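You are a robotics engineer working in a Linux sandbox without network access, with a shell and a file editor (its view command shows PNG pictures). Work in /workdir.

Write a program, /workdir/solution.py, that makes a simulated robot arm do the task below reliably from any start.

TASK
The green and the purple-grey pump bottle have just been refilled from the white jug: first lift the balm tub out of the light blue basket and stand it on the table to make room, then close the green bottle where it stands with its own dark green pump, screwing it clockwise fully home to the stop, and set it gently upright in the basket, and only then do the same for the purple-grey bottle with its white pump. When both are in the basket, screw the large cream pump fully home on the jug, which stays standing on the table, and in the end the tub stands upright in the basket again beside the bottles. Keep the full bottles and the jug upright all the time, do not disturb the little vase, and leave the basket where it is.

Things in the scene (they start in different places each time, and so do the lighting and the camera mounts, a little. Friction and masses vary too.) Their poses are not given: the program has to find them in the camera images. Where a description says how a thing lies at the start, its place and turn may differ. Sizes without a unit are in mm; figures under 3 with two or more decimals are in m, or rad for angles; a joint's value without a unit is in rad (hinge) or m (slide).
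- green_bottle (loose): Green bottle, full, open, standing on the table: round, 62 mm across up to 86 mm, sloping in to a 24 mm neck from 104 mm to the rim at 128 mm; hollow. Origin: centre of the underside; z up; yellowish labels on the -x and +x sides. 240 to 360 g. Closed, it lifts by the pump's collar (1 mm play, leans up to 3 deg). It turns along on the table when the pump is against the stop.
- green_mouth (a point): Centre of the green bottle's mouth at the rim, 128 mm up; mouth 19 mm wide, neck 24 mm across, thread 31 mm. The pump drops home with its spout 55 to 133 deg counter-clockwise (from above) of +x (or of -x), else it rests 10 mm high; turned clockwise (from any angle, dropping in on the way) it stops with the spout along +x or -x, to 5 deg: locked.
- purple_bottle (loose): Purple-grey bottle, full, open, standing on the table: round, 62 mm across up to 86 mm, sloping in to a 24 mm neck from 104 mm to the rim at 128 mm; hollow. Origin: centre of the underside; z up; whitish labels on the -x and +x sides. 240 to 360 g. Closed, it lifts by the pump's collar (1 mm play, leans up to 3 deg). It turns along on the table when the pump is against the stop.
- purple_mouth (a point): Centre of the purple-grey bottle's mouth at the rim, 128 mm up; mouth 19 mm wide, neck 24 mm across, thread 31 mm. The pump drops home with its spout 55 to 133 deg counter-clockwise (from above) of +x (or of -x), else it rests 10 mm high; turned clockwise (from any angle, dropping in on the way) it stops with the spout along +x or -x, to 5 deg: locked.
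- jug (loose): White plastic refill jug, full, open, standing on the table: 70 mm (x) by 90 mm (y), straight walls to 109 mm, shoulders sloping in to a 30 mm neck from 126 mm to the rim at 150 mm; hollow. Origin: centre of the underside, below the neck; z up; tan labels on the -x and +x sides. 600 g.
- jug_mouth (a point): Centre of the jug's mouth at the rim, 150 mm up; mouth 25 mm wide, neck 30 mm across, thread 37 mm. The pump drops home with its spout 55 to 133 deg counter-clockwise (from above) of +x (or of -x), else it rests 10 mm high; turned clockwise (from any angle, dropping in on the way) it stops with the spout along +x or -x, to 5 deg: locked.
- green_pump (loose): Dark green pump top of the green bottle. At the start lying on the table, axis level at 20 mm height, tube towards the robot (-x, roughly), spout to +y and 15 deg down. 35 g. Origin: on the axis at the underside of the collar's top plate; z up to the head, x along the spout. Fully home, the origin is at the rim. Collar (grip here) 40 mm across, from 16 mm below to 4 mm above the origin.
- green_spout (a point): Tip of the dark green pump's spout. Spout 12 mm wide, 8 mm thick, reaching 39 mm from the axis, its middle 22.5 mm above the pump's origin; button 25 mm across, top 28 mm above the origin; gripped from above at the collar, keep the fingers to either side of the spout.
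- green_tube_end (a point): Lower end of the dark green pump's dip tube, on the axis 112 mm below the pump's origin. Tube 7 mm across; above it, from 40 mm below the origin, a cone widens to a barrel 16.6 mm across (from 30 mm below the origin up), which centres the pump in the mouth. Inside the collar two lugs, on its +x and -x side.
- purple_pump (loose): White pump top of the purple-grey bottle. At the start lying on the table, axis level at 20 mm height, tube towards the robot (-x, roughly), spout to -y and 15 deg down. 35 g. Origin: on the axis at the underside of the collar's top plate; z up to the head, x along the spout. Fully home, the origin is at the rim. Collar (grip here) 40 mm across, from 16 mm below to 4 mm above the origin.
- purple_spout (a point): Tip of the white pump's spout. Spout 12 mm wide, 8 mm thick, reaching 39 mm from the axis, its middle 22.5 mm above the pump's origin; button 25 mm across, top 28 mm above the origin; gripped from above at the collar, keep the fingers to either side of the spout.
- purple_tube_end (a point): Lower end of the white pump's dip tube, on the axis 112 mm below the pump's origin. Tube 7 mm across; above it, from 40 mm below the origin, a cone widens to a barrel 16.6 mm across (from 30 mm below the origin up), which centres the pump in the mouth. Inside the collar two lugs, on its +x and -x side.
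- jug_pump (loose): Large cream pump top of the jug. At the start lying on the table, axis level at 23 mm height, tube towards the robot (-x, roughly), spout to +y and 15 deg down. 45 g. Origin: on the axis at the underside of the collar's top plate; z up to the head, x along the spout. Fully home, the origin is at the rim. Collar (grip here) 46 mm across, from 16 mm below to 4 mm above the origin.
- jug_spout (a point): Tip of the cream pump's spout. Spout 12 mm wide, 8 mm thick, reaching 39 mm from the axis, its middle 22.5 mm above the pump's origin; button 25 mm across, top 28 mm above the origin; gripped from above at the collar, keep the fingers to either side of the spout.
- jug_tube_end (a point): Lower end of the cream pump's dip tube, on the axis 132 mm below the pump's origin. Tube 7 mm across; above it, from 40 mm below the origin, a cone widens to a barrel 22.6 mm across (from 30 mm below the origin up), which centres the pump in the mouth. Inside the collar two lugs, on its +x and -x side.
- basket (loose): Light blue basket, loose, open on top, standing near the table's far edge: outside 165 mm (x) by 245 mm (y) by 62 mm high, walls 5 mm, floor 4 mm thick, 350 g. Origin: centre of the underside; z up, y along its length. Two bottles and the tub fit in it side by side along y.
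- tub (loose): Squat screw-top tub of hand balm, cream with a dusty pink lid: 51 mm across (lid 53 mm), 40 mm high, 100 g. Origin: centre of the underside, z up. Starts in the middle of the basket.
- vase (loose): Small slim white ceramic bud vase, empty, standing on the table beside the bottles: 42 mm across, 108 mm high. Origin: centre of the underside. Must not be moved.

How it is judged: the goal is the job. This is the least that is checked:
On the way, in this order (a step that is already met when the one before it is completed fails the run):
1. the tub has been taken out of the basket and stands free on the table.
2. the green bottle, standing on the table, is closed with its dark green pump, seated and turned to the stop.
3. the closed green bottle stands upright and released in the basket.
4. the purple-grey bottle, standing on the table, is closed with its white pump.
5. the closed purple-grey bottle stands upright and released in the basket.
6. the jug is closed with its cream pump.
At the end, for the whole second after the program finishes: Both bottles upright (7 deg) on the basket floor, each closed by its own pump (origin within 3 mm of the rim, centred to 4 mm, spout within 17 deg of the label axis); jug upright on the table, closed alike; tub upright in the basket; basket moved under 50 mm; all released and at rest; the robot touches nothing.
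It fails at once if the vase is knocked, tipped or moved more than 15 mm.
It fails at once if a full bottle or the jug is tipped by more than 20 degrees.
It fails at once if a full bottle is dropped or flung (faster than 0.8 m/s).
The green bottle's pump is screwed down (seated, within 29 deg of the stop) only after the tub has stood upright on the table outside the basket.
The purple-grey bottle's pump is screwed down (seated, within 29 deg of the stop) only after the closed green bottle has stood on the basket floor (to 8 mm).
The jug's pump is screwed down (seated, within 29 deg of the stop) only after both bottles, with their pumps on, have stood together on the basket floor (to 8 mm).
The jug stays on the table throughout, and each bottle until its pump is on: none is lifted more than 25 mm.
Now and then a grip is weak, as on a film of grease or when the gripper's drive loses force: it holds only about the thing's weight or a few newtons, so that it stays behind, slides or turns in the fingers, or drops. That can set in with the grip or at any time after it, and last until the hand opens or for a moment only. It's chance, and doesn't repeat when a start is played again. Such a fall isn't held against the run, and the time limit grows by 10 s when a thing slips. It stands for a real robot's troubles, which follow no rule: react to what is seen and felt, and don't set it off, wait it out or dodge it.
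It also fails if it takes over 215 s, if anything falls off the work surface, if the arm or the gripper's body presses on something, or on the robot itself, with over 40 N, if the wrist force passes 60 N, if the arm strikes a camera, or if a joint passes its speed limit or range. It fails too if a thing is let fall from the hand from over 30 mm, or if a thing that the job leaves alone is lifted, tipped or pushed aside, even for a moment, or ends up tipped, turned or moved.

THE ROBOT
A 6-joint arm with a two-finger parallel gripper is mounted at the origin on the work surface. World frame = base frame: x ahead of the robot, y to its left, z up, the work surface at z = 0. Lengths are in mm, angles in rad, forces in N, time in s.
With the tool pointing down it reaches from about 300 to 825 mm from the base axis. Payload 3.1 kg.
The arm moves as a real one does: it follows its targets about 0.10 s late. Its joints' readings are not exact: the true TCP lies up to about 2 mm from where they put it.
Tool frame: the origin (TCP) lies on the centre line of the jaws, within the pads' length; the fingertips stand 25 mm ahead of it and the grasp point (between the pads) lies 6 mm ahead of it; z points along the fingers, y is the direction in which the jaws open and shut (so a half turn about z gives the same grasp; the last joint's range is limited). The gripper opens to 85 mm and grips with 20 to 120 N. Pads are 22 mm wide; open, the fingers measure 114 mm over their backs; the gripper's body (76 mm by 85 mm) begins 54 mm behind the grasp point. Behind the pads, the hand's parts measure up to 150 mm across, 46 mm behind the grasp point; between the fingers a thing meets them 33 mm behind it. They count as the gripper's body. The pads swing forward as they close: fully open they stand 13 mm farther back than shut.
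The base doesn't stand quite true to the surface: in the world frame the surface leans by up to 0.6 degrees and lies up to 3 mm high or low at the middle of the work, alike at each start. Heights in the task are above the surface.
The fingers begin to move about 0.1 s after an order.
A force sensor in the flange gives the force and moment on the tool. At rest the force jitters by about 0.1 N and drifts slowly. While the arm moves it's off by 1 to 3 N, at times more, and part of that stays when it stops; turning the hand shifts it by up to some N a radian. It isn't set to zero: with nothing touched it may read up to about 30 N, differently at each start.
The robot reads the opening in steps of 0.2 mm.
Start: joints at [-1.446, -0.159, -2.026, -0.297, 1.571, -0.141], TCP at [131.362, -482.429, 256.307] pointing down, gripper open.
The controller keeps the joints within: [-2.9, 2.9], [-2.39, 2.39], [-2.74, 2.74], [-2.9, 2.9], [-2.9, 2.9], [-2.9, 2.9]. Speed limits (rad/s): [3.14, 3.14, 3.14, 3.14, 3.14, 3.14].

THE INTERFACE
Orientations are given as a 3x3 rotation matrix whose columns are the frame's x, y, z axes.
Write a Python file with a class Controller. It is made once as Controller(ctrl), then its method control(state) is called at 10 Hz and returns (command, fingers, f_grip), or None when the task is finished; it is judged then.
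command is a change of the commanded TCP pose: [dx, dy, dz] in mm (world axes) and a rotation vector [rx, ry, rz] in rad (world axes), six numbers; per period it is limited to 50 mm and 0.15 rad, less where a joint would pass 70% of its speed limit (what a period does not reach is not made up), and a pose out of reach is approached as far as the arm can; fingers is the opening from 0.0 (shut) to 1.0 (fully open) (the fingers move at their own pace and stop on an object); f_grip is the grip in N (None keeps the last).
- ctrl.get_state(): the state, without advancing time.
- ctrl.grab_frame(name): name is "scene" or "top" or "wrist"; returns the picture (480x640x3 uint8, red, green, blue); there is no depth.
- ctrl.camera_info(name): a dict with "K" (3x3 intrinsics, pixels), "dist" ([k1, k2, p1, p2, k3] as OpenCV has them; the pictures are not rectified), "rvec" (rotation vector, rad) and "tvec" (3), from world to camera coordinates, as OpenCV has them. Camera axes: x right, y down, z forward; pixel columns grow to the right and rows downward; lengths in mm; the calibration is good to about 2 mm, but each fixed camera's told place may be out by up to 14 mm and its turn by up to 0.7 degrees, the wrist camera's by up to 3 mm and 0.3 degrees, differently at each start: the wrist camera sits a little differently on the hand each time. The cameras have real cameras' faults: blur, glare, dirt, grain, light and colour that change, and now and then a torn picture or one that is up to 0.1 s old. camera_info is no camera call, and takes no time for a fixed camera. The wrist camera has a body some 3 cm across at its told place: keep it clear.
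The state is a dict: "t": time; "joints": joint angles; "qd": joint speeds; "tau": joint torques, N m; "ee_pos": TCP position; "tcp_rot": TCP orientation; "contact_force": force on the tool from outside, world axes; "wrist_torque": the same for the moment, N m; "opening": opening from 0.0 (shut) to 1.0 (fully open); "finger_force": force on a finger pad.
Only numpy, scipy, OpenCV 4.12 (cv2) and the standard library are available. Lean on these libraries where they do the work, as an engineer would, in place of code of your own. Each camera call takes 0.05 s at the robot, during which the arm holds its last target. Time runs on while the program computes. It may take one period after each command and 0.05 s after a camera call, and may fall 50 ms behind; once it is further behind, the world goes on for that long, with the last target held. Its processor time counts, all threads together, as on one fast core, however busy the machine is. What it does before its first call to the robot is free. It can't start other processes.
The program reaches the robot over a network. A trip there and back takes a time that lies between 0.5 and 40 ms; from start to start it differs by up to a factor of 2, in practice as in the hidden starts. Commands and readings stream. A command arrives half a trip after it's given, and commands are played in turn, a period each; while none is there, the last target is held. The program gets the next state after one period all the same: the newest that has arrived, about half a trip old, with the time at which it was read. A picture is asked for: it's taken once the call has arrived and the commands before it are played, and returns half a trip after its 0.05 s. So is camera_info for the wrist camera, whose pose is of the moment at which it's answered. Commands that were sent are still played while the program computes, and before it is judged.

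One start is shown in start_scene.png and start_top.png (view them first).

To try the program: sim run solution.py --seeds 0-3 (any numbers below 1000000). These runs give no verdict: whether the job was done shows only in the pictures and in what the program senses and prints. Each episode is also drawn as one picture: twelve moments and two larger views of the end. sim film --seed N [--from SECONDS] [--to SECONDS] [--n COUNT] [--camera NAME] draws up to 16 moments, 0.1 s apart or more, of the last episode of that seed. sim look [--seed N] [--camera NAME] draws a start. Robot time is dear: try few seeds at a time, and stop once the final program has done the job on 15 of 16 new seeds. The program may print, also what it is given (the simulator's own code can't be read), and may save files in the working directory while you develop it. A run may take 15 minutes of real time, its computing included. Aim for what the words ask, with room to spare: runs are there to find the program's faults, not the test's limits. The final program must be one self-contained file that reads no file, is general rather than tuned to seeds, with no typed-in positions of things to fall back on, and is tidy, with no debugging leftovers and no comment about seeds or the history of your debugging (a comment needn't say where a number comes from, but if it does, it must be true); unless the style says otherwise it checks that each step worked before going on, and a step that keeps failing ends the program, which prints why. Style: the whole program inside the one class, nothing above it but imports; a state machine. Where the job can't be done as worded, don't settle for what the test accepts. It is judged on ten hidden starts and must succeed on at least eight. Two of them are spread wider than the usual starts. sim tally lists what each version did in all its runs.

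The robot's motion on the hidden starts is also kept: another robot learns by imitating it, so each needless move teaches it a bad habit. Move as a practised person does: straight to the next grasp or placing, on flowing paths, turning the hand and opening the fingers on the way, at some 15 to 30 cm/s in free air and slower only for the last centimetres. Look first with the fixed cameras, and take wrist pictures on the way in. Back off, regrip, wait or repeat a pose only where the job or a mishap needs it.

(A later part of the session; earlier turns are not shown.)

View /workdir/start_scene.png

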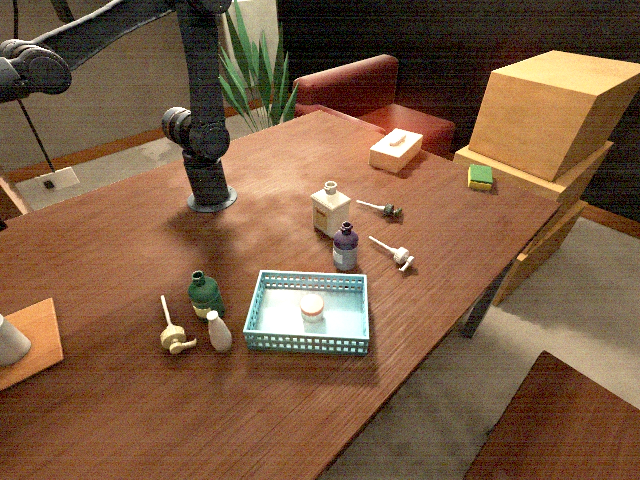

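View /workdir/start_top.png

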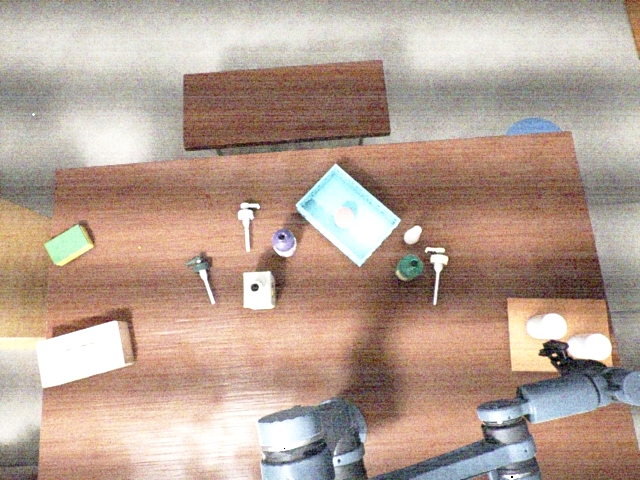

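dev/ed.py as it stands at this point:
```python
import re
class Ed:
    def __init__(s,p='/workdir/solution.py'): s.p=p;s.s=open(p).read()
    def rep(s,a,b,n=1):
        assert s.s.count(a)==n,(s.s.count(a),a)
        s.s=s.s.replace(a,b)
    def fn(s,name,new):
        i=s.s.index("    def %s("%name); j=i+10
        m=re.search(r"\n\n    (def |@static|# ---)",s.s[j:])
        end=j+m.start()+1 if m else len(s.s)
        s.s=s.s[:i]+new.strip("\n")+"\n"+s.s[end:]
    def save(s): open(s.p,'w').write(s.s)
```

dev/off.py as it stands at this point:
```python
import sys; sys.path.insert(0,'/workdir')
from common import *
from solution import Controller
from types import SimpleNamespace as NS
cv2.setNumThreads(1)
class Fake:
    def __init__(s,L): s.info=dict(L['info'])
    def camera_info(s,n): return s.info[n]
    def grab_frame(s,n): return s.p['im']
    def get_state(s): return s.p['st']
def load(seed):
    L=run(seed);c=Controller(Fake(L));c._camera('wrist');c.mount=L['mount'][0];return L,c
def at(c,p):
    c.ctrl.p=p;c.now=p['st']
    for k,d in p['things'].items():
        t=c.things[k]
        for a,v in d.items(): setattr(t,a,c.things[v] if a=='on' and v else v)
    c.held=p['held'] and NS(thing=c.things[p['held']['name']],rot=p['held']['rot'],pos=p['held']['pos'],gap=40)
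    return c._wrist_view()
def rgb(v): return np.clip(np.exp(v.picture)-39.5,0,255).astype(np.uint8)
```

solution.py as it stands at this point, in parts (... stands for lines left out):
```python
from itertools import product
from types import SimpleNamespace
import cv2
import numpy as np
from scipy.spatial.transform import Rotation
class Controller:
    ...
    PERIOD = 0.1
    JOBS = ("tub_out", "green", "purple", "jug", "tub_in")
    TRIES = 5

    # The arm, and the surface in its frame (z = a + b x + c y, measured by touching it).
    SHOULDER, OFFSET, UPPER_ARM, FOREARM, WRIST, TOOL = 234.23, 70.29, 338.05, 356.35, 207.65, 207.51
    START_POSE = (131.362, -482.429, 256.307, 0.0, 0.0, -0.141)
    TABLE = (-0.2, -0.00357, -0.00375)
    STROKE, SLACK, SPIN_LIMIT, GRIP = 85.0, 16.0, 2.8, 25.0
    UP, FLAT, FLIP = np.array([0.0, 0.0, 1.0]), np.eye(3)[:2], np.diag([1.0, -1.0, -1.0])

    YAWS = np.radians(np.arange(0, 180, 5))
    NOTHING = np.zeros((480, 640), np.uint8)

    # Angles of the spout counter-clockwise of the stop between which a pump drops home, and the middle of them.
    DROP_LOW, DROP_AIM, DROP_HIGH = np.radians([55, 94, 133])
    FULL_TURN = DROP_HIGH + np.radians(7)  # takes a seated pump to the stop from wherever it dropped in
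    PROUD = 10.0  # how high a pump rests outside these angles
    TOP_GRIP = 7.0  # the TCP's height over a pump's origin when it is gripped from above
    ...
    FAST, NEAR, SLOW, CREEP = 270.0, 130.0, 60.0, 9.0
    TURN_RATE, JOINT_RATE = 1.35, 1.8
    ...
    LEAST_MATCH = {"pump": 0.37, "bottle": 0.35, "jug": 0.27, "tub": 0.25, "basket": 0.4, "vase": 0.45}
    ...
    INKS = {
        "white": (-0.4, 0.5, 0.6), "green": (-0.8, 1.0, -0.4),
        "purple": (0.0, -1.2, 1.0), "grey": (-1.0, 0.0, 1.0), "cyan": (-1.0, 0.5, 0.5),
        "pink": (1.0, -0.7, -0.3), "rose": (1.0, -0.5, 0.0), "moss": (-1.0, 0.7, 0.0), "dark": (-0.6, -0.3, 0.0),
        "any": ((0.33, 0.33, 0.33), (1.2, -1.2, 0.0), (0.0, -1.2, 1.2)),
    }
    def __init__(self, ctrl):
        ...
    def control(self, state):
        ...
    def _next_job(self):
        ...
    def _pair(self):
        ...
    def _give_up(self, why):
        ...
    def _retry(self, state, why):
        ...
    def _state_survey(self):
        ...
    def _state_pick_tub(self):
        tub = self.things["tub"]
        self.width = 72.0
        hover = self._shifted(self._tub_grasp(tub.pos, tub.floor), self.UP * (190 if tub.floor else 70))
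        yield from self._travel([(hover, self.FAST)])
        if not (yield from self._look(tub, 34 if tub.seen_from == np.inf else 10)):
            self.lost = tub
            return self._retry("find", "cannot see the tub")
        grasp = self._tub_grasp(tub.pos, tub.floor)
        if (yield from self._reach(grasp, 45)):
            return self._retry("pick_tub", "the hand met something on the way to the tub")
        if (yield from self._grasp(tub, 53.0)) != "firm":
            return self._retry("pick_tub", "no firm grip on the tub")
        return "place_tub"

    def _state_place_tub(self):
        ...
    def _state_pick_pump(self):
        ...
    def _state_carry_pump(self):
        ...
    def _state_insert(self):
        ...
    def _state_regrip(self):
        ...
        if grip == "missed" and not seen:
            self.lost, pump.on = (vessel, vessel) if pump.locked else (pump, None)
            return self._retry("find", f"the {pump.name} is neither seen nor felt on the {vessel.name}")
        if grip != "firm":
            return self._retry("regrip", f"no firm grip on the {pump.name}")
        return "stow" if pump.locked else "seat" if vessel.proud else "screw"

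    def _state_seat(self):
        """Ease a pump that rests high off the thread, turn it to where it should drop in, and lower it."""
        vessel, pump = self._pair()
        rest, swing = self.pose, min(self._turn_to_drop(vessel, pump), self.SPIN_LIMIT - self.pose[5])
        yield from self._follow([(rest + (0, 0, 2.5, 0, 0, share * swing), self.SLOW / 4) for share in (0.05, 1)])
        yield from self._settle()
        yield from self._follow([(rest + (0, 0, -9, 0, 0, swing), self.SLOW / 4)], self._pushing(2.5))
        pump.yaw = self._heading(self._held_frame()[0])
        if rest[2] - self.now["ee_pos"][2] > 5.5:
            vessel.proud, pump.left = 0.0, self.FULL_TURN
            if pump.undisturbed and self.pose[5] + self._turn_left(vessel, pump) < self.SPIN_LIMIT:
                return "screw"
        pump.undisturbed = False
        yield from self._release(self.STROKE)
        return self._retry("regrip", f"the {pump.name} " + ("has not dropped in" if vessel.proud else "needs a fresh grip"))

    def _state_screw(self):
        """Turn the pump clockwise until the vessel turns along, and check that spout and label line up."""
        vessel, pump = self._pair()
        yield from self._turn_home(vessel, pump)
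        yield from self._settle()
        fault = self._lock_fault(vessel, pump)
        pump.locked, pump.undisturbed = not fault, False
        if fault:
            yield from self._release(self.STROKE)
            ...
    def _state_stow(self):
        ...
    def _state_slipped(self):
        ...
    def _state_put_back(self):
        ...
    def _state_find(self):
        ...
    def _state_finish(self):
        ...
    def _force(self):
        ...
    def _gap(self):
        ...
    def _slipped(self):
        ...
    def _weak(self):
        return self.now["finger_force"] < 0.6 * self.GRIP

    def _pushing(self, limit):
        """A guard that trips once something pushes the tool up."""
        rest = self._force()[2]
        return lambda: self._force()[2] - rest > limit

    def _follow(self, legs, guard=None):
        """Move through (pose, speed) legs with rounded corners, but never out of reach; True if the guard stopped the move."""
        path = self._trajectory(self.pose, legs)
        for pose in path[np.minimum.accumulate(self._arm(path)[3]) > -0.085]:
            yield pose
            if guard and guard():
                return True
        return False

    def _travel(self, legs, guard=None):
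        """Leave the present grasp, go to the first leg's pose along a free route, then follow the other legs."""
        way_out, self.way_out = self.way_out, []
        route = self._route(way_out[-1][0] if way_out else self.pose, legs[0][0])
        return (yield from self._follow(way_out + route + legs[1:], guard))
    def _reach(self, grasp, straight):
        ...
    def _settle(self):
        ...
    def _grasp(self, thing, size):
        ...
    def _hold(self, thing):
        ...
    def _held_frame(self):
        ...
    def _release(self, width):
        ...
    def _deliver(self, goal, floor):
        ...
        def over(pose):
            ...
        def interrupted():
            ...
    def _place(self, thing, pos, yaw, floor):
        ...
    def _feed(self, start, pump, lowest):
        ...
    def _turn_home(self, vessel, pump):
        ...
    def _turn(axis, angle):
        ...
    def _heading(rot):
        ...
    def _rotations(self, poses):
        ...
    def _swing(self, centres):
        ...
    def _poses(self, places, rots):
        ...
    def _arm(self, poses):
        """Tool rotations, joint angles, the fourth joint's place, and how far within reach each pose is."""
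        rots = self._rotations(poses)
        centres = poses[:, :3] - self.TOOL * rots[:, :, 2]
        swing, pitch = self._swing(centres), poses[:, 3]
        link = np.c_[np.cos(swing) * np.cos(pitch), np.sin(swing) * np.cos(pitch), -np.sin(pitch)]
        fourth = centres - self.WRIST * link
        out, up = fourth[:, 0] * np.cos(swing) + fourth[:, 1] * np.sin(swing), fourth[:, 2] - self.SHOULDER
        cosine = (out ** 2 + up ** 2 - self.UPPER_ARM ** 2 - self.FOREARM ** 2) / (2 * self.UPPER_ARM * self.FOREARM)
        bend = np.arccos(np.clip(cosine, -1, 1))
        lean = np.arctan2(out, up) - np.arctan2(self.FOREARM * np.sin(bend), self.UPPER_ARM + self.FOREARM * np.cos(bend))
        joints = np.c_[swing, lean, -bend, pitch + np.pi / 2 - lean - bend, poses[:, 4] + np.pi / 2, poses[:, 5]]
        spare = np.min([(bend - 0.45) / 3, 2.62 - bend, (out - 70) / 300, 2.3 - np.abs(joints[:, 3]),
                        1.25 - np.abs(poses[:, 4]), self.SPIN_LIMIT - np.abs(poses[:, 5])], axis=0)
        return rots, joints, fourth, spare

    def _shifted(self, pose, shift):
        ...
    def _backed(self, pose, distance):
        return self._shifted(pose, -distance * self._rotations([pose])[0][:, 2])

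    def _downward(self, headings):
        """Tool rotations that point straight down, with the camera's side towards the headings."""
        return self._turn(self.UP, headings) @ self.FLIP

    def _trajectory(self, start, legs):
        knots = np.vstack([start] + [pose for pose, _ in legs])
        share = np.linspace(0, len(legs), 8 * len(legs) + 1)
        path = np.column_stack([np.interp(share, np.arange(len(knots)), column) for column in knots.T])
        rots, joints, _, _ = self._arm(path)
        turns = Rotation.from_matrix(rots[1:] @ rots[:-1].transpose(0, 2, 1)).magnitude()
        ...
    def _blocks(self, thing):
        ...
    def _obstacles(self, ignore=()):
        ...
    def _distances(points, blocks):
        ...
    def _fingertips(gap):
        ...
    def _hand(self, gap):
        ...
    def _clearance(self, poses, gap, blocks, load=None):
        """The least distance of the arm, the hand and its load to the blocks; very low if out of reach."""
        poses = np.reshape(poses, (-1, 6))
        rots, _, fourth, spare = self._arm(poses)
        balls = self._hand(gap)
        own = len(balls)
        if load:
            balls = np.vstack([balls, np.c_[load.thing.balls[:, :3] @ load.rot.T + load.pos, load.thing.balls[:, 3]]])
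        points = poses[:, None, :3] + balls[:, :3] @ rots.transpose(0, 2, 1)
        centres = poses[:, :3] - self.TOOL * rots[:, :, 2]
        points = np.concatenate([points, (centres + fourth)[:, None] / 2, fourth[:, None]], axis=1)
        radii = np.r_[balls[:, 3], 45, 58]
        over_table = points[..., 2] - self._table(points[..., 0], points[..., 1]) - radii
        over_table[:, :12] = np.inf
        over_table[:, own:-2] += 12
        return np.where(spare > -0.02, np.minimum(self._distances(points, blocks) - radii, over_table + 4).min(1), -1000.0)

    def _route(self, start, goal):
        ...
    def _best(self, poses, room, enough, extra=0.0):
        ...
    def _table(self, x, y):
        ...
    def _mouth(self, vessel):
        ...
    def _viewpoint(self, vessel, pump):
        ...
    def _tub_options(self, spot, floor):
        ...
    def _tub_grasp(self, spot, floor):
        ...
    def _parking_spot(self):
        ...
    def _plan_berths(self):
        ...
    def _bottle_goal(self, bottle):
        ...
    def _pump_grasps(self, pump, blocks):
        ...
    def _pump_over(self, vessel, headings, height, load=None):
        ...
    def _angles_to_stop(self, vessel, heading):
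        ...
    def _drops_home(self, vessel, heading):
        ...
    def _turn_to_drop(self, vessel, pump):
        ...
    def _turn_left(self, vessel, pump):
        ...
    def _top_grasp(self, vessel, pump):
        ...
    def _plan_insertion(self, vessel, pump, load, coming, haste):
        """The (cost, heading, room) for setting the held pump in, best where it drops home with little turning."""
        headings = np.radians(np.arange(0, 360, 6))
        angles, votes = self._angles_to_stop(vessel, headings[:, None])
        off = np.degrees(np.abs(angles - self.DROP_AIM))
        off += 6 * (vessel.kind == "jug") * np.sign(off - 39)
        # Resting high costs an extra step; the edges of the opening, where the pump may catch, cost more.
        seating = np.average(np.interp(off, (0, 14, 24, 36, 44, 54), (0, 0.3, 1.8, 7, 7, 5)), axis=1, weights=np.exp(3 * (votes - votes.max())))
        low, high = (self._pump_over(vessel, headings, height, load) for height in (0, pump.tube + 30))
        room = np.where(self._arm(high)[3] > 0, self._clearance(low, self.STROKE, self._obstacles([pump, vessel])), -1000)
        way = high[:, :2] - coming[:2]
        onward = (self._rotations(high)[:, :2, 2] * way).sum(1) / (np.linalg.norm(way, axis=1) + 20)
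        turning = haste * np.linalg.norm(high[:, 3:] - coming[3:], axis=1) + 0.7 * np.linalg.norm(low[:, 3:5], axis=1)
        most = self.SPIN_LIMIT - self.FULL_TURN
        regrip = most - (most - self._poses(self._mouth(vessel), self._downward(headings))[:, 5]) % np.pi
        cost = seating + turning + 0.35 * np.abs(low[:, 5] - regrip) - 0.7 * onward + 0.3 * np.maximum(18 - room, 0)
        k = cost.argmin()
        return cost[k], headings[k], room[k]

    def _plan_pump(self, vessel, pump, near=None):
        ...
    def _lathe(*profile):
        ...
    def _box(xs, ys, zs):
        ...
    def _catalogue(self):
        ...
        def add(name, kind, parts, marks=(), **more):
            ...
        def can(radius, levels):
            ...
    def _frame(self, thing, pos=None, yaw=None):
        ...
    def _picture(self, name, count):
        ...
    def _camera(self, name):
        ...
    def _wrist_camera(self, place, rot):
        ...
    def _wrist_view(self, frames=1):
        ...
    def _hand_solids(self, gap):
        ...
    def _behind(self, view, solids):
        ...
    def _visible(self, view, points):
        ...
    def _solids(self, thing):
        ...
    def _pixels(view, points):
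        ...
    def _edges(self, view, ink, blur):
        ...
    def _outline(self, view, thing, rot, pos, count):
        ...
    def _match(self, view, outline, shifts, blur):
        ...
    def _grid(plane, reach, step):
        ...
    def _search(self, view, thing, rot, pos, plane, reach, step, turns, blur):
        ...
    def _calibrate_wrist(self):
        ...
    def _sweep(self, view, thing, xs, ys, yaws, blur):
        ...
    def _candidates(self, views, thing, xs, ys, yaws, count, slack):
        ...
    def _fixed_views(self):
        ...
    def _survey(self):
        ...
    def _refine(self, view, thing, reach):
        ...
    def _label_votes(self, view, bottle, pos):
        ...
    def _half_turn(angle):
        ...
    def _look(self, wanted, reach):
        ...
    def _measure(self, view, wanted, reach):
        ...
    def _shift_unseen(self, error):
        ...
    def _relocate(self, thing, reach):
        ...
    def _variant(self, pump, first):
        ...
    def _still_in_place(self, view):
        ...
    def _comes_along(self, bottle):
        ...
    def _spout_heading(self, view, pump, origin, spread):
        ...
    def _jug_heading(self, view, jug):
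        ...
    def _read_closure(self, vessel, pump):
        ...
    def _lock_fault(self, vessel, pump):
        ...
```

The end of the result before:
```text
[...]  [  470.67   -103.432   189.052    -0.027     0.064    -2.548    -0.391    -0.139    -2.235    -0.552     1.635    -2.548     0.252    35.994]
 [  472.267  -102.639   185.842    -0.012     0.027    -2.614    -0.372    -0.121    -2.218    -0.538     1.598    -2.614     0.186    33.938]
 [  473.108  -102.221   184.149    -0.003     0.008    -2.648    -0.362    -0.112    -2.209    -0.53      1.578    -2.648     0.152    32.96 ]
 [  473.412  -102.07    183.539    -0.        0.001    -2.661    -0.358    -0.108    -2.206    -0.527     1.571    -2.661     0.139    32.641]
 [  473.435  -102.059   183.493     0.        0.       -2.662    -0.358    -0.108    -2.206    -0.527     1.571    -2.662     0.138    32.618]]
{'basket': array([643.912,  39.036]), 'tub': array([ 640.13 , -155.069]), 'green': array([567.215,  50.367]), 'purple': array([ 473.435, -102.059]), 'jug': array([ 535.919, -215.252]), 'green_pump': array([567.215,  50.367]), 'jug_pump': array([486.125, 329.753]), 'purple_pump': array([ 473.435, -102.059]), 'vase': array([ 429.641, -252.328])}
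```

```bash
cd /workdir/dev; cp ../solution.py v7.py; python3 - <<'E'
from ed import Ed
e=Ed();rep,fn=e.rep,e.fn
fn("_follow",'''
    def _follow(self, legs, guard=None):
        """Move through (pose, speed) legs with rounded corners; True if the guard stopped the move."""
        for pose in self._trajectory(self.pose, legs):
            yield pose
            if guard and guard():
                return True
        return False
''')
fn("_trajectory",'''
    def _within_reach(self, poses):
        """The poses, pushed out or drawn in where the elbow would fold or stretch too far."""
        _, joints, fourth, _ = self._arm(poses)
        ahead = np.c_[np.cos(joints[:, 0]), np.sin(joints[:, 0])]
        out, up = (fourth[:, :2] * ahead).sum(1), fourth[:, 2] - self.SHOULDER
        bends = np.array([[self.MOST_BEND + 0.015], [self.LEAST_BEND - 0.045]])
        spans = self.UPPER_ARM ** 2 + self.FOREARM ** 2 + 2 * self.UPPER_ARM * self.FOREARM * np.cos(bends)
        push = np.clip(out, *np.sqrt(np.maximum(spans - up ** 2, 0))) - out
        spins = np.clip(poses[:, 5], -self.SPIN_LIMIT - 0.06, self.SPIN_LIMIT + 0.06)
        return np.c_[poses[:, :2] + push[:, None] * ahead, poses[:, 2:5], spins]

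    def _trajectory(self, start, legs):
        """One pose per period along the legs, within the speed limits and smoothed."""
        knots = np.vstack([start] + [pose for pose, _ in legs])
        share = np.linspace(0, len(legs), 8 * len(legs) + 1)
        path = self._within_reach(np.column_stack([np.interp(share, np.arange(len(knots)), column) for column in knots.T]))
        rots, joints, _, _ = self._arm(path)
        turns = Rotation.from_matrix(rots[1:] @ rots[:-1].transpose(0, 2, 1)).magnitude()
        spans = np.max([np.linalg.norm(np.diff(path[:, :3], axis=0), axis=1) / np.repeat([s for _, s in legs], 8),
                        turns / self.TURN_RATE, np.abs(np.diff(joints, axis=0)).max(1) / self.JOINT_RATE], axis=0)
        times = np.r_[0, np.cumsum(spans + 1e-6)]
        kernel = np.array([1, 2, 3, 2, 1]) / 9 if max(s for _, s in legs) > self.CREEP else np.ones(1)
        ticks = np.arange(2 - len(kernel), np.ceil(times[-1] / self.PERIOD) + len(kernel)) * self.PERIOD
        return np.column_stack([np.convolve(np.interp(ticks, times, column), kernel, "valid") for column in path.T])
''')
rep("[(bend - 0.45) / 3, 2.62 - bend, (out - 70) / 300, 2.3 - np.abs(joints[:, 3]),","[(bend - self.LEAST_BEND) / 3, self.MOST_BEND - bend, (out - 70) / 300, 2.3 - np.abs(joints[:, 3]),")
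rep("    STROKE, SLACK, SPIN_LIMIT, GRIP = 85.0, 16.0, 2.8, 25.0\n","    LEAST_BEND, MOST_BEND, SPIN_LIMIT = 0.45, 2.64, 2.8\n    STROKE, SLACK, GRIP = 85.0, 16.0, 25.0\n")
rep('''        return np.where(spare > -0.02, np.minimum(self._distances(points, blocks) - radii, over_table + 4).min(1), -1000.0)''',
'''        return np.minimum(self._distances(points, blocks) - radii, over_table + 4).min(1) + 2000 * np.minimum(spare + 0.025, 0)''')
rep('''        room = np.where(self._arm(high)[3] > 0, self._clearance(low, self.STROKE, self._obstacles([pump, vessel])), -1000)
''','''        leaving = self._pump_over(vessel, headings, 0, SimpleNamespace(rot=load.rot, pos=load.pos + 40 * self.UP))
        reached = np.min([self._arm(poses)[3] for poses in (low, high, leaving)], axis=0) > 0
        room = np.where(reached, self._clearance(low, self.STROKE, self._obstacles([pump, vessel])), -1000)
''')
fn("_state_seat",'''
    def _state_seat(self):
        """Ease a pump that rests high off the thread, turn it to where it should drop in, and lower it."""
        vessel, pump = self._pair()
        rest, swing = self.pose, min(self._turn_to_drop(vessel, pump), self.SPIN_LIMIT - self.pose[5])
        yield from self._follow([(rest + (0, 0, 2.5, 0, 0, share * swing), self.SLOW / 4) for share in (0.05, 1)])
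        yield from self._settle()
        yield from self._follow([(rest + (0, 0, -9, 0, 0, swing), self.SLOW / 4)], self._pushing(2.5))
        pump.yaw, pump.undisturbed = self._heading(self._held_frame()[0]), False
        if rest[2] - self.now["ee_pos"][2] > 5.5:
            vessel.proud, pump.left = 0.0, self.FULL_TURN
        # Resting high it leans, and it would bind in the neck if it were not let go to stand up straight.
        yield from self._release(2 * pump.collar + 12)
        if vessel.proud:
            return self._retry("regrip", f"the {pump.name} has not dropped in")
        if self.pose[5] + self._turn_left(vessel, pump) < self.SPIN_LIMIT:
            if (yield from self._grasp(pump, 2 * pump.collar)) == "firm":
                return "screw"
        return self._retry("regrip", f"the {pump.name} needs a fresh grip")
''')
rep('''hover = self._shifted(self._tub_grasp(tub.pos, tub.floor), self.UP * (190 if tub.floor else 70))
        yield from self._travel([(hover, self.FAST)])
        if not (yield from self._look(tub, 34 if tub.seen_from == np.inf else 10)):''','''height, doubt = (190, 34) if tub.seen_from == np.inf else (70, 10)
        yield from self._travel([(self._shifted(self._tub_grasp(tub.pos, tub.floor), self.UP * height), self.FAST)])
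        if not (yield from self._look(tub, doubt)):''')
e.save()
E
sed -i 's/^def load/def _x(): pass\ndef load/' off.py
python3 - <<'E'
from off import *
L,c=load(110)
p=[p for p in L['pic'] if 56<p['st']['t']<57][0];at(c,p)
c.pose=[r for r in L['row'] if r['state']=='insert' and r['job']=='purple'][-1]['pose'];c.state='regrip'
v,pu=c.things['purple'],c.things['purple_pump']
g=c._shifted(c._top_grasp(v,pu),c.UP*50);b=c._backed(c.pose,40)
way=c._route(b,g);print(way);path=c._trajectory(c.pose,[(b,130)]+way);print(np.c_[path,c._arm(path)[1][:,2],c._arm(path)[3],c._clearance(path,85,c._obstacles())])
E
awk 'length>132' ../solution.py | wc -l; wc -l ../solution.py
```

```text
[(array([ 435.39 , -120.959,  152.909,   -0.377,    0.886,   -1.098]), 270.0), (array([ 473.435, -102.059,  183.493,    0.   ,    0.   ,   -2.662]), 270.0), (array([ 473.435, -102.059,  183.493,    0.   ,    0.   ,   -2.662]), 270.0)]
[[ 463.183 -106.798  130.247   -0.468    0.852   -0.979   -2.599    0.041    2.4  ]
 [ 460.463 -108.708  132.751   -0.458    0.855   -0.992   -2.61     0.03     5.099]
 [ 455.94  -113.242  137.629   -0.438    0.863   -1.018   -2.629    0.011   11.123]
 [ 451.664 -119.412  143.593   -0.413    0.867   -1.057   -2.646   -0.006   18.35 ]
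 [ 448.954 -125.027  149.285   -0.385    0.857   -1.115   -2.657   -0.017   22.19 ]
 [ 447.855 -126.962  153.512   -0.358    0.825   -1.195   -2.661   -0.021   24.011]
 [ 447.318 -125.102  156.545   -0.33     0.774   -1.295   -2.658   -0.018   20.303]
 [ 446.907 -121.14   158.916   -0.303    0.712   -1.405   -2.649   -0.009   15.151]
 [ 447.195 -117.442  161.088   -0.276    0.649   -1.516   -2.63     0.01    11.951]
 [ 448.58  -114.944  163.212   -0.25     0.588   -1.625   -2.602    0.038   10.491]
 [ 450.8   -113.304  165.296   -0.224    0.527   -1.732   -2.567    0.073    9.64 ]
 [ 453.346 -112.039  167.343   -0.199    0.468   -1.836   -2.528    0.112   11.785]
 [ 455.851 -110.794  169.357   -0.174    0.41    -1.939   -2.488    0.152   13.88 ]
 [ 458.32  -109.568  171.342   -0.15     0.352   -2.041   -2.448    0.192   15.944]
 [ 460.755 -108.358  173.299   -0.126    0.295   -2.141   -2.408    0.232   19.23 ]
 [ 463.161 -107.163  175.233   -0.102    0.239   -2.24    -2.368    0.272   23.095]
 [ 465.54  -105.981  177.146   -0.078    0.184   -2.337   -2.329    0.311   27.012]
 [ 467.896 -104.81   179.04    -0.055    0.129   -2.434   -2.292    0.348   29.017]
 [ 470.073 -103.729  180.79    -0.033    0.078   -2.524   -2.257    0.276   30.484]
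 [ 471.821 -102.861  182.195   -0.016    0.038   -2.595   -2.23     0.205   31.624]
 [ 472.886 -102.331  183.051   -0.005    0.013   -2.639   -2.214    0.161   32.288]
 [ 473.338 -102.107  183.415   -0.001    0.002   -2.658   -2.207    0.142   32.56 ]
 [ 473.435 -102.059  183.493    0.       0.      -2.662   -2.206    0.138   32.618]]
26
1311 ../solution.py
```

```bash
cd /workdir; awk 'length>128 {print NR": "$0}' solution.py; python3 -m pyflakes solution.py 2>/dev/null; for w in $(grep -o "def _[a-z_]*" solution.py | cut -c5-) $(grep -o "^    [A-Z_, ]* =" solution.py | tr -d ',='); do n=$(grep -c "\b$w\b" solution.py); [ $n -lt 2 ] && echo unused $w; done | grep -v _state_; sed -n 1,330p solution.py
```

```text
199:             return self._retry("put_back" if pump.misses > 1 else "carry_pump", f"the {pump.name} stuck {height:.0f} mm over the rim")
265:         self.way_out = [(self._shifted(self.pose, self.UP * 22), self.SLOW), (self._shifted(self.pose, self.UP * 55), self.NEAR)]
430:         felt = yield from self._travel([(self._shifted(goal, self.UP * 35), self.FAST), (self._shifted(goal, self.UP * 3), self.SLOW)], interrupted)
433:             felt = yield from self._follow([(self._shifted(goal, -self.UP * 4), self.CREEP)], lambda: self._force()[2] > hanging + 1.8)
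472:             shift = np.clip(shift - self.UP * speed * np.clip(1.6 - push[2] / 2.5, -0.4, 1) * self.PERIOD, (-9, -9, lowest - top), 9)
646:             way = [(start + np.r_[0, 0, first, 0, 0, 0], self.FAST), (goal + np.r_[0, 0, second, 0, 0, 0], self.FAST), (goal, self.FAST)]
683:         cost = (moves + 1.6 * np.linalg.norm(shifts, axis=1) + 200 * hidden[:, :8].sum(1) + (105 - wall[0]) * hidden[:, 8:].sum(1)
707:         cost = (3 * np.linalg.norm(spots - basket.pos, axis=1) / 2 + np.linalg.norm(spots - self.things["green_pump"].pos, axis=1) / 2
724:             cost = 30 * max(14 - np.sort(room)[-2], 0) + sum(np.linalg.norm(b - t.pos) for b, t in zip(berths, (green, purple, tub)))
727:                 cost += 40 * self._pump_grasps(pump, np.vstack([self._obstacles([pump]), bottles[:count]]).astype(np.float32))[2].min()
748:         tilts, rolls, flips = np.radians(list(product((44, 36, 28, 20, 12, 4), (0, -6, 6, -11, 11), (0,) if np.cos(pump.yaw) > 0 else (0, 180)))).T
750:         tools = self._turn(self.UP, pump.yaw) @ self._turn((1, 0, 0), rolls) @ self._turn((0, 1, 0), tilts) @ self._downward(flips)
756:         awkward = 7 * np.abs(tilts - np.radians(36)) + 12 * np.abs(rolls) + 0.5 * np.maximum(11 - room, 0) + 2 * np.maximum(4 - room, 0)
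804:         seating = np.average(np.interp(off, (0, 14, 24, 36, 44, 54), (0, 0.3, 1.8, 7, 7, 5)), axis=1, weights=np.exp(3 * (votes - votes.max())))
862:         add("tub", "tub", [], [(lathe((40, 26)), "rose"), (lathe((40, 26)), "any")], shapes=[(0, 0, 0, 0, 26.5, 40)], balls=can(26.5, [27]))
864:             add(name, "bottle", [(lathe((1, 30), (4, 31), (70, 31)), body), (lathe((70, 31), (86, 31), (96, 24), (104, 12)), name),
865:                                  (lathe((104, 12), (128, 12)), name)], [(lathe((128, 9.5)), "dark")], rim=128.0, contrast=contrast, votes=np.zeros(len(self.YAWS)),
866:                 shapes=[(0, 0, 0, 0, 31, 97), (0, 0, 0, 0, 16, 128)], balls=np.vstack([can(31, [31, 55, 78]), [(32, 0, 150, 9)]]))
867:         add("jug", "jug", [(np.vstack([box((-34, 34), (-44, 44), (0,)), box((-35, 35), (-45, 45), (109,)), lathe((126, 15))]), "any"),
870:         for name, ink, collar, barrel, tube, side in (("green", "moss", 20.0, 8.3, 112.0, 1), ("jug", "white", 23.0, 11.3, 132.0, 1),
875:                  (lathe((18, 12.2), (27.5, 12.2)), ink), (np.vstack([box((0, 38.5), (-5.7, 5.7), (20.5, 24.5)), box((0, 37), (-4, 4), (18.5, 26.5))]), ink)],
876:                 collar=collar, tube=tube, side=side, heading=0.0, misses=0, doubts=0, refused=[], left=0.0, undisturbed=False, locked=False,
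878:         add("vase", "vase", [(lathe((0, 14), (15, 20), (32, 21), (55, 18), (96, 9)), "white"), (lathe((96, 9), (108, 10)), "white")],
908:         self.lenses[name] = cv2.initUndistortRectifyMap(matrix, np.asarray(info["dist"], float), None, matrix, (640, 480), cv2.CV_16SC2)
983:                                              inward=along[:, ::-1] * (-1, 1) / length[:, None], run=np.append(0, np.cumsum(length))))
1026:             scores = self._match(view, [(ink, (points - pos) @ turn.T + pos, inward) for ink, points, inward in outline], shifts, blur)
1039:         for side, (a, b, count) in product((-1, 1), (((8, 42.5, 10), (-7, 42.5, 10), 12), ((-11.2, 42.5, 6), (-11.2, 42.5, -9), 12),
1075:             fits = [self._search(view, thing, *self._frame(thing, place, yaws[k]), self.FLAT, slack + cell, 2.0, turns, 1.0) for view in views]
1092:         basket = self._candidates(views, things["basket"], np.arange(500.0, 820, 8), np.arange(-240.0, 241, 8), np.radians(np.arange(0, 180, 7.5)), 1, 40)
1102:         light = [pair for pair in product(found["jug_pump"], found["purple_pump"]) if np.linalg.norm(pair[0].pos - pair[1].pos) > 50]
1106:             free = [c for c in candidates if name == "tub" or not taken or self._distances(np.r_[c.pos, 0], np.array(taken)) > 12]
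1148:         area = (np.clip((lighter - low) / np.clip(high - low, *bottle.contrast), 0, 1) - 0.5) * np.clip(facing.max() / 0.4 - 0.6, 0, 0.5)
1151:         step *= np.clip(np.linalg.norm(np.roll(pixels[7], 1, axis=0) - pixels[7], axis=1) - 0.2, 0, 1.2) * np.minimum(2 * weight, 1)
1252:         scores = [self._match(view, self._outline(view, spout, self._turn(self.UP, pump.yaw + turn), origin, 110), shifts, 1.5).max()
1260:         scores = [self._match(view, self._outline(view, jug, *self._frame(jug, yaw=yaw), 80), shifts, 2.5).max() for yaw in yaws]
1262:         return yaw + self._search(view, jug, *self._frame(jug, yaw=yaw), self.FLAT, 4.0, 0.5, np.radians(np.arange(-4, 5)), 1.0)[2]
1278:             total = body + (top + loose) / 2 + (proud == vessel.proud) * (0.5 if pump.locked else 0.1 if pump.undisturbed else 0.03)
solution.py:700:9: local variable 'tub' is assigned to but never used
unused __init__
unused DROP_LOW
from itertools import product
from types import SimpleNamespace

import cv2
import numpy as np
from scipy.spatial.transform import Rotation


class Controller:
    """Closes two pump bottles and a jug, and packs the bottles and a tub into a basket.

    A state machine: each state is a generator that yields one target pose per period and
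    returns the name of the next state. A pose is (x, y, z, pitch, side, spin): the TCP's
    place and the three wrist angles. Lengths are in mm, angles in rad, forces in N.
    """

    PERIOD = 0.1
    JOBS = ("tub_out", "green", "purple", "jug", "tub_in")
    TRIES = 5

    # The arm, and the surface in its frame (z = a + b x + c y, measured by touching it).
    SHOULDER, OFFSET, UPPER_ARM, FOREARM, WRIST, TOOL = 234.23, 70.29, 338.05, 356.35, 207.65, 207.51
    START_POSE = (131.362, -482.429, 256.307, 0.0, 0.0, -0.141)
    TABLE = (-0.2, -0.00357, -0.00375)
    LEAST_BEND, MOST_BEND, SPIN_LIMIT = 0.45, 2.64, 2.8
    STROKE, SLACK, GRIP = 85.0, 16.0, 25.0
    UP, FLAT, FLIP = np.array([0.0, 0.0, 1.0]), np.eye(3)[:2], np.diag([1.0, -1.0, -1.0])

    YAWS = np.radians(np.arange(0, 180, 5))
    NOTHING = np.zeros((480, 640), np.uint8)

    # Angles of the spout counter-clockwise of the stop between which a pump drops home, and the middle of them.
    DROP_LOW, DROP_AIM, DROP_HIGH = np.radians([55, 94, 133])
    FULL_TURN = DROP_HIGH + np.radians(7)  # takes a seated pump to the stop from wherever it dropped in
    PROUD = 10.0  # how high a pump rests outside these angles
    TOP_GRIP = 7.0  # the TCP's height over a pump's origin when it is gripped from above

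    # Speeds in mm/s and rad/s.
    FAST, NEAR, SLOW, CREEP = 270.0, 130.0, 60.0, 9.0
    TURN_RATE, JOINT_RATE = 1.35, 1.8

    # The least match at which a thing counts as seen by the wrist camera.
    LEAST_MATCH = {"pump": 0.37, "bottle": 0.35, "jug": 0.27, "tub": 0.25, "basket": 0.4, "vase": 0.45}

    # Weights on log red, green and blue that make a surface stand out from what lies behind it.
    INKS = {
        "white": (-0.4, 0.5, 0.6), "green": (-0.8, 1.0, -0.4),
        "purple": (0.0, -1.2, 1.0), "grey": (-1.0, 0.0, 1.0), "cyan": (-1.0, 0.5, 0.5),
        "pink": (1.0, -0.7, -0.3), "rose": (1.0, -0.5, 0.0), "moss": (-1.0, 0.7, 0.0), "dark": (-0.6, -0.3, 0.0),
        "any": ((0.33, 0.33, 0.33), (1.2, -1.2, 0.0), (0.0, -1.2, 1.2)),
    }

    def __init__(self, ctrl):
        cv2.setNumThreads(1)
        self.ctrl = ctrl
        self.things = self._catalogue()
        self.lenses = {}
        self.mount = None
        self.jobs = list(self.JOBS)
        self.failures = {}
        self.held = None
        self.lost = None
        self.way_out = []
        self.unloaded = 0.0
        self.width, self.grip = self.STROKE, self.GRIP
        self.now = self.pose = self.sent = None
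        self.state = "survey"
        self.running = self._state_survey()

    def control(self, state):
        self.now = state
        if self.pose is None:
            self.pose = self._poses(state["ee_pos"], state["tcp_rot"])[0]
            if np.linalg.norm(self.pose[:3] - self.START_POSE[:3]) < 15:
                self.pose = np.array(self.START_POSE)  # the arm starts a little below its first target
            self.sent = self.pose
        while self.state != "done":
            try:
                self.pose = next(self.running)
            except StopIteration as finished:
                self.state = finished.value
                if self.state != "done":
                    self.running = getattr(self, "_state_" + self.state)()
                continue
            before, after = self._rotations([self.sent, self.pose])
            command = np.r_[self.pose[:3] - self.sent[:3], Rotation.from_matrix(after @ before.T).as_rotvec()]
            self.sent = self.pose
            if self.held and self._weak():
                self.grip = 2 * self.GRIP
            return command, self.width / self.STROKE, self.grip
        return None

    # ------------------------------------------------------------------ states

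    def _next_job(self):
        self.jobs.pop(0)
        if not self.jobs:
            return "finish"
        return "pick_tub" if self.jobs[0].startswith("tub") else "pick_pump"

    def _pair(self):
        return self.things[self.jobs[0]], self.things[self.jobs[0] + "_pump"]

    def _give_up(self, why):
        print(f"Stopped at {self.now['t']:.1f} s in {self.state}: {why}")
        return "done"

    def _retry(self, state, why):
        """Count a failure of the present step, and go on in the given state unless it keeps failing."""
        step = len(self.jobs), self.state
        self.failures[step] = self.failures.get(step, 0) + 1
        if self.failures[step] >= self.TRIES:
            return self._give_up(f"{why}; the step has failed {self.TRIES} times")
        print(f"{self.now['t']:.1f} s, {self.state}: {why}; going on with {state}")
        return state

    def _state_survey(self):
        """Find everything with the fixed cameras, and calibrate the wrist camera on the pads."""
        self._calibrate_wrist()
        missing = self._survey()
        yield self.pose
        return self._retry("survey", f"cannot find the {missing}") if missing else "pick_tub"

    def _state_pick_tub(self):
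        tub = self.things["tub"]
        self.width = 72.0
        height, doubt = (190, 34) if tub.seen_from == np.inf else (70, 10)
        yield from self._travel([(self._shifted(self._tub_grasp(tub.pos, tub.floor), self.UP * height), self.FAST)])
        if not (yield from self._look(tub, doubt)):
            self.lost = tub
            return self._retry("find", "cannot see the tub")
        grasp = self._tub_grasp(tub.pos, tub.floor)
        if (yield from self._reach(grasp, 45)):
            return self._retry("pick_tub", "the hand met something on the way to the tub")
        if (yield from self._grasp(tub, 53.0)) != "firm":
            return self._retry("pick_tub", "no firm grip on the tub")
        return "place_tub"

    def _state_place_tub(self):
        tub = self.things["tub"]
        spot, floor = (self._parking_spot(), 0.0) if self.jobs[0] == "tub_out" else (tub.berth, 4.0)
        return (yield from self._deliver(self._tub_grasp(spot, floor), floor))

    def _state_pick_pump(self):
        """Grip the lying pump's collar from the side."""
        vessel, pump = self._pair()
        self.width = 2 * pump.collar + self.SLACK
        plan = self._plan_pump(vessel, pump)
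        yield from self._travel([(self._backed(plan.grasp, 105), self.FAST)])
        if not (yield from self._look(pump, 24)):
            self.lost = pump
            return self._retry("find", f"cannot see the {pump.name}")
        plan = self._plan_pump(vessel, pump, plan.grasp)
        if plan.room < -3:
            return self._give_up(f"no room for the hand at the {pump.name}")
        if (yield from self._reach(plan.grasp, 70)):
            pump.refused.append(plan.grasp)
            return self._retry("pick_pump", f"the hand met something on the way to the {pump.name}")
        if (yield from self._grasp(pump, 2 * pump.collar)) != "firm":
            return self._retry("pick_pump", f"no firm grip on the {pump.name}")
        pump.heading, pump.misses = plan.heading, 0
        return "carry_pump"

    def _state_carry_pump(self):
        """Turn the pump upright on the way to its vessel; see how it sits in the fingers, and where the mouth is."""
        vessel, pump = self._pair()
        if (yield from self._travel([(self._viewpoint(vessel, pump), self.FAST)], self._slipped)):
            return "slipped"
        yield from self._settle()
        view = self._wrist_view()
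        if not self._still_in_place(view):
            return self._retry("put_back", f"the {pump.name} has moved in the fingers")
        rot, pos = self._held_frame()
        view = self._behind(view, [corners @ rot.T + pos for corners, _ in pump.parts])
        if not self._measure(view, vessel, 20) and vessel.seen_from == np.inf:
            vessel.looks += 1
            return self._retry("carry_pump", f"cannot see the {vessel.name}")
        _, pump.heading, room = self._plan_insertion(vessel, pump, self.held, self.pose, 2.0)
        if room < 0:
            pump.refused.append(self.held.origin)
            return self._retry("put_back", f"no room to set the {pump.name} in as it is held")
        return "insert"

    def _state_insert(self):
        """Feed the pump into the mouth and let go of it."""
        vessel, pump = self._pair()
        start = self._pump_over(vessel, pump.heading, pump.tube + 12)[0]
        above = self._shifted(start, self.UP * 14)
        if (yield from self._travel([(above, self.FAST * 0.8), (start, self.SLOW)], self._slipped)):
            return "slipped"
        lowest = 2.0 if self._drops_home(vessel, pump.heading) else self.PROUD + 2
        height = yield from self._feed(start, pump, lowest)
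        if self._slipped() and height > pump.tube - 20:
            return "slipped"
        if height > 18 and not self._slipped():
            pump.misses += 1
            vessel.looks += 1
            self.way_out = [(above, self.NEAR)]
            return self._retry("put_back" if pump.misses > 1 else "carry_pump", f"the {pump.name} stuck {height:.0f} mm over the rim")
        vessel.proud = self.PROUD if height > 5 else 0.0
        pump.pos, pump.yaw, pump.on = vessel.pos, pump.heading, vessel
        pump.left, pump.undisturbed = self.FULL_TURN, height == lowest and not self._weak()
        yield from self._release(self.STROKE)
        return "regrip"

    def _state_regrip(self):
        """Swing the hand over the pump, see how it sits on the vessel, and grip its collar from above."""
        vessel, pump = self._pair()
        self.width = self.STROKE
        yield from self._travel([(self._shifted(self._top_grasp(vessel, pump), self.UP * 50), self.FAST)])
        yield from self._settle()
        seen = self._read_closure(vessel, pump)
        self.width = 2 * pump.collar + 24
        if (yield from self._reach(self._top_grasp(vessel, pump), 25)):
            vessel.proud, pump.undisturbed = self.PROUD, False
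            return self._retry("regrip", f"the hand came down on the {pump.name}")
        grip = yield from self._grasp(pump, 2 * pump.collar)
        if grip == "missed" and not seen:
            self.lost, pump.on = (vessel, vessel) if pump.locked else (pump, None)
            return self._retry("find", f"the {pump.name} is neither seen nor felt on the {vessel.name}")
        if grip != "firm":
            return self._retry("regrip", f"no firm grip on the {pump.name}")
        return "stow" if pump.locked else "seat" if vessel.proud else "screw"

    def _state_seat(self):
        """Ease a pump that rests high off the thread, turn it to where it should drop in, and lower it."""
        vessel, pump = self._pair()
        rest, swing = self.pose, min(self._turn_to_drop(vessel, pump), self.SPIN_LIMIT - self.pose[5])
        yield from self._follow([(rest + (0, 0, 2.5, 0, 0, share * swing), self.SLOW / 4) for share in (0.05, 1)])
        yield from self._settle()
        yield from self._follow([(rest + (0, 0, -9, 0, 0, swing), self.SLOW / 4)], self._pushing(2.5))
        pump.yaw, pump.undisturbed = self._heading(self._held_frame()[0]), False
        if rest[2] - self.now["ee_pos"][2] > 5.5:
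            vessel.proud, pump.left = 0.0, self.FULL_TURN
        # Resting high it leans, and it would bind in the neck if it were not let go to stand up straight.
        yield from self._release(2 * pump.collar + 12)
        if vessel.proud:
            return self._retry("regrip", f"the {pump.name} has not dropped in")
        if self.pose[5] + self._turn_left(vessel, pump) < self.SPIN_LIMIT:
            if (yield from self._grasp(pump, 2 * pump.collar)) == "firm":
                return "screw"
        return self._retry("regrip", f"the {pump.name} needs a fresh grip")

    def _state_screw(self):
        """Turn the pump clockwise until the vessel turns along, and check that spout and label line up."""
        vessel, pump = self._pair()
        yield from self._turn_home(vessel, pump)
        yield from self._settle()
        fault = self._lock_fault(vessel, pump)
        pump.locked, pump.undisturbed = not fault, False
        if fault:
            yield from self._release(self.STROKE)
            return self._retry("regrip", fault)
        vessel.yaw = pump.yaw
        if vessel.kind == "bottle":
            return "stow"
        yield from self._release(2 * pump.collar + 18)
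        return self._next_job()

    def _state_stow(self):
        """Carry the closed bottle by its pump's collar into the basket."""
        bottle, pump = self._pair()
        bottle.pos = self.pose[:2]
        self._hold(bottle)
        self.way_out = [(self._shifted(self.pose, self.UP * 22), self.SLOW), (self._shifted(self.pose, self.UP * 55), self.NEAR)]
        return (yield from self._deliver(self._bottle_goal(bottle), 4.0))

    def _state_slipped(self):
        """Feel whether the fingers still hold something of a thing that has slipped."""
        thing = self.held.thing
        for _ in range(5):
            yield self.pose
        if self._gap() > 4:
            return self._retry("put_back", f"the {thing.name} slipped in the fingers")
        if np.linalg.norm(self.now["ee_pos"][:2] - self.held.origin[:2]) > 20:
            self._place(thing, self._held_frame()[1][:2], thing.yaw, thing.floor)
        self.held, self.lost, self.grip = None, thing, self.GRIP
        return self._retry("find", f"the {thing.name} slipped out of the fingers")

    def _state_put_back(self):
        """Take a thing that has slipped in the fingers back to where it was picked up."""
        thing, origin = self.held.thing, self.held.origin
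        self.held.pos = self.held.pos + (0, 0, 30 * (thing.kind == "bottle"))
        if np.linalg.norm(self.pose[:2] - origin[:2]) > 15:
            if (yield from self._travel([(self._shifted(origin, self.UP * 50), self.NEAR)], lambda: self._gap() < 4)):
                return "slipped"
        yield from self._settle()
        yield from self._follow([(self._shifted(origin, self.UP), self.SLOW / 2)], self._pushing(5.0))
        yield from self._release(self.STROKE if thing.kind == "bottle" else self.held.gap + 18)
        return "regrip" if thing.kind == "bottle" else "pick_pump" if thing.kind == "pump" else "pick_tub"

    def _state_find(self):
        """Look down on the place where a thing was lost, and go on from where it is."""
        thing = self.lost
        attempts = self.failures.get((len(self.jobs), "find"), 0)
        self.width = self.STROKE
        poses = self._poses(np.r_[thing.pos, 270 + 70 * attempts], self._downward(np.radians(np.arange(0, 360, 10))))
        hover = self._best(poses, self._clearance(poses, self.STROKE, self._obstacles([thing])), 20)
        self.way_out = self.way_out or [(self._shifted(self.pose, self.UP * 30), self.NEAR)]
        yield from self._travel([(self._shifted(hover, -30 * self._rotations([hover])[0][:, 0]), self.FAST)])
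        yield from self._settle()
        if not self._relocate(thing, 130 + 60 * attempts):
            return self._retry("find", f"cannot find the {thing.name}" + (" upright" if thing.kind != "pump" else ""))
        if thing.kind == "pump":
            return "pick_pump"
        if self.jobs[0] == "tub_out":
            return "pick_tub" if thing.floor else self._next_job()
        if thing.floor and np.linalg.norm(thing.pos - thing.berth) < (60 if thing.kind == "tub" else 12):
            return self._next_job()
        return "pick_tub" if thing.kind == "tub" else "regrip"

    def _state_finish(self):
        """Lift the hand clear of the basket and check that the tub stands in it."""
        tub = self.things["tub"]
        yield from self._follow([(self._shifted(self.pose, self.UP * 130), self.FAST * 0.7)])
        self.way_out = []
        if (yield from self._look(tub, 10)):
            print(f"Done at {self.now['t']:.1f} s")
            return "done"
        self.jobs, self.lost = ["tub_in"], tub
        return self._retry("find", "cannot see the tub in the basket")

    # ------------------------------------------------------------------ moving, feeling and gripping

    def _force(self):
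        return np.array(self.now["contact_force"])

    def _gap(self):
        return self.now["opening"] * self.STROKE
```

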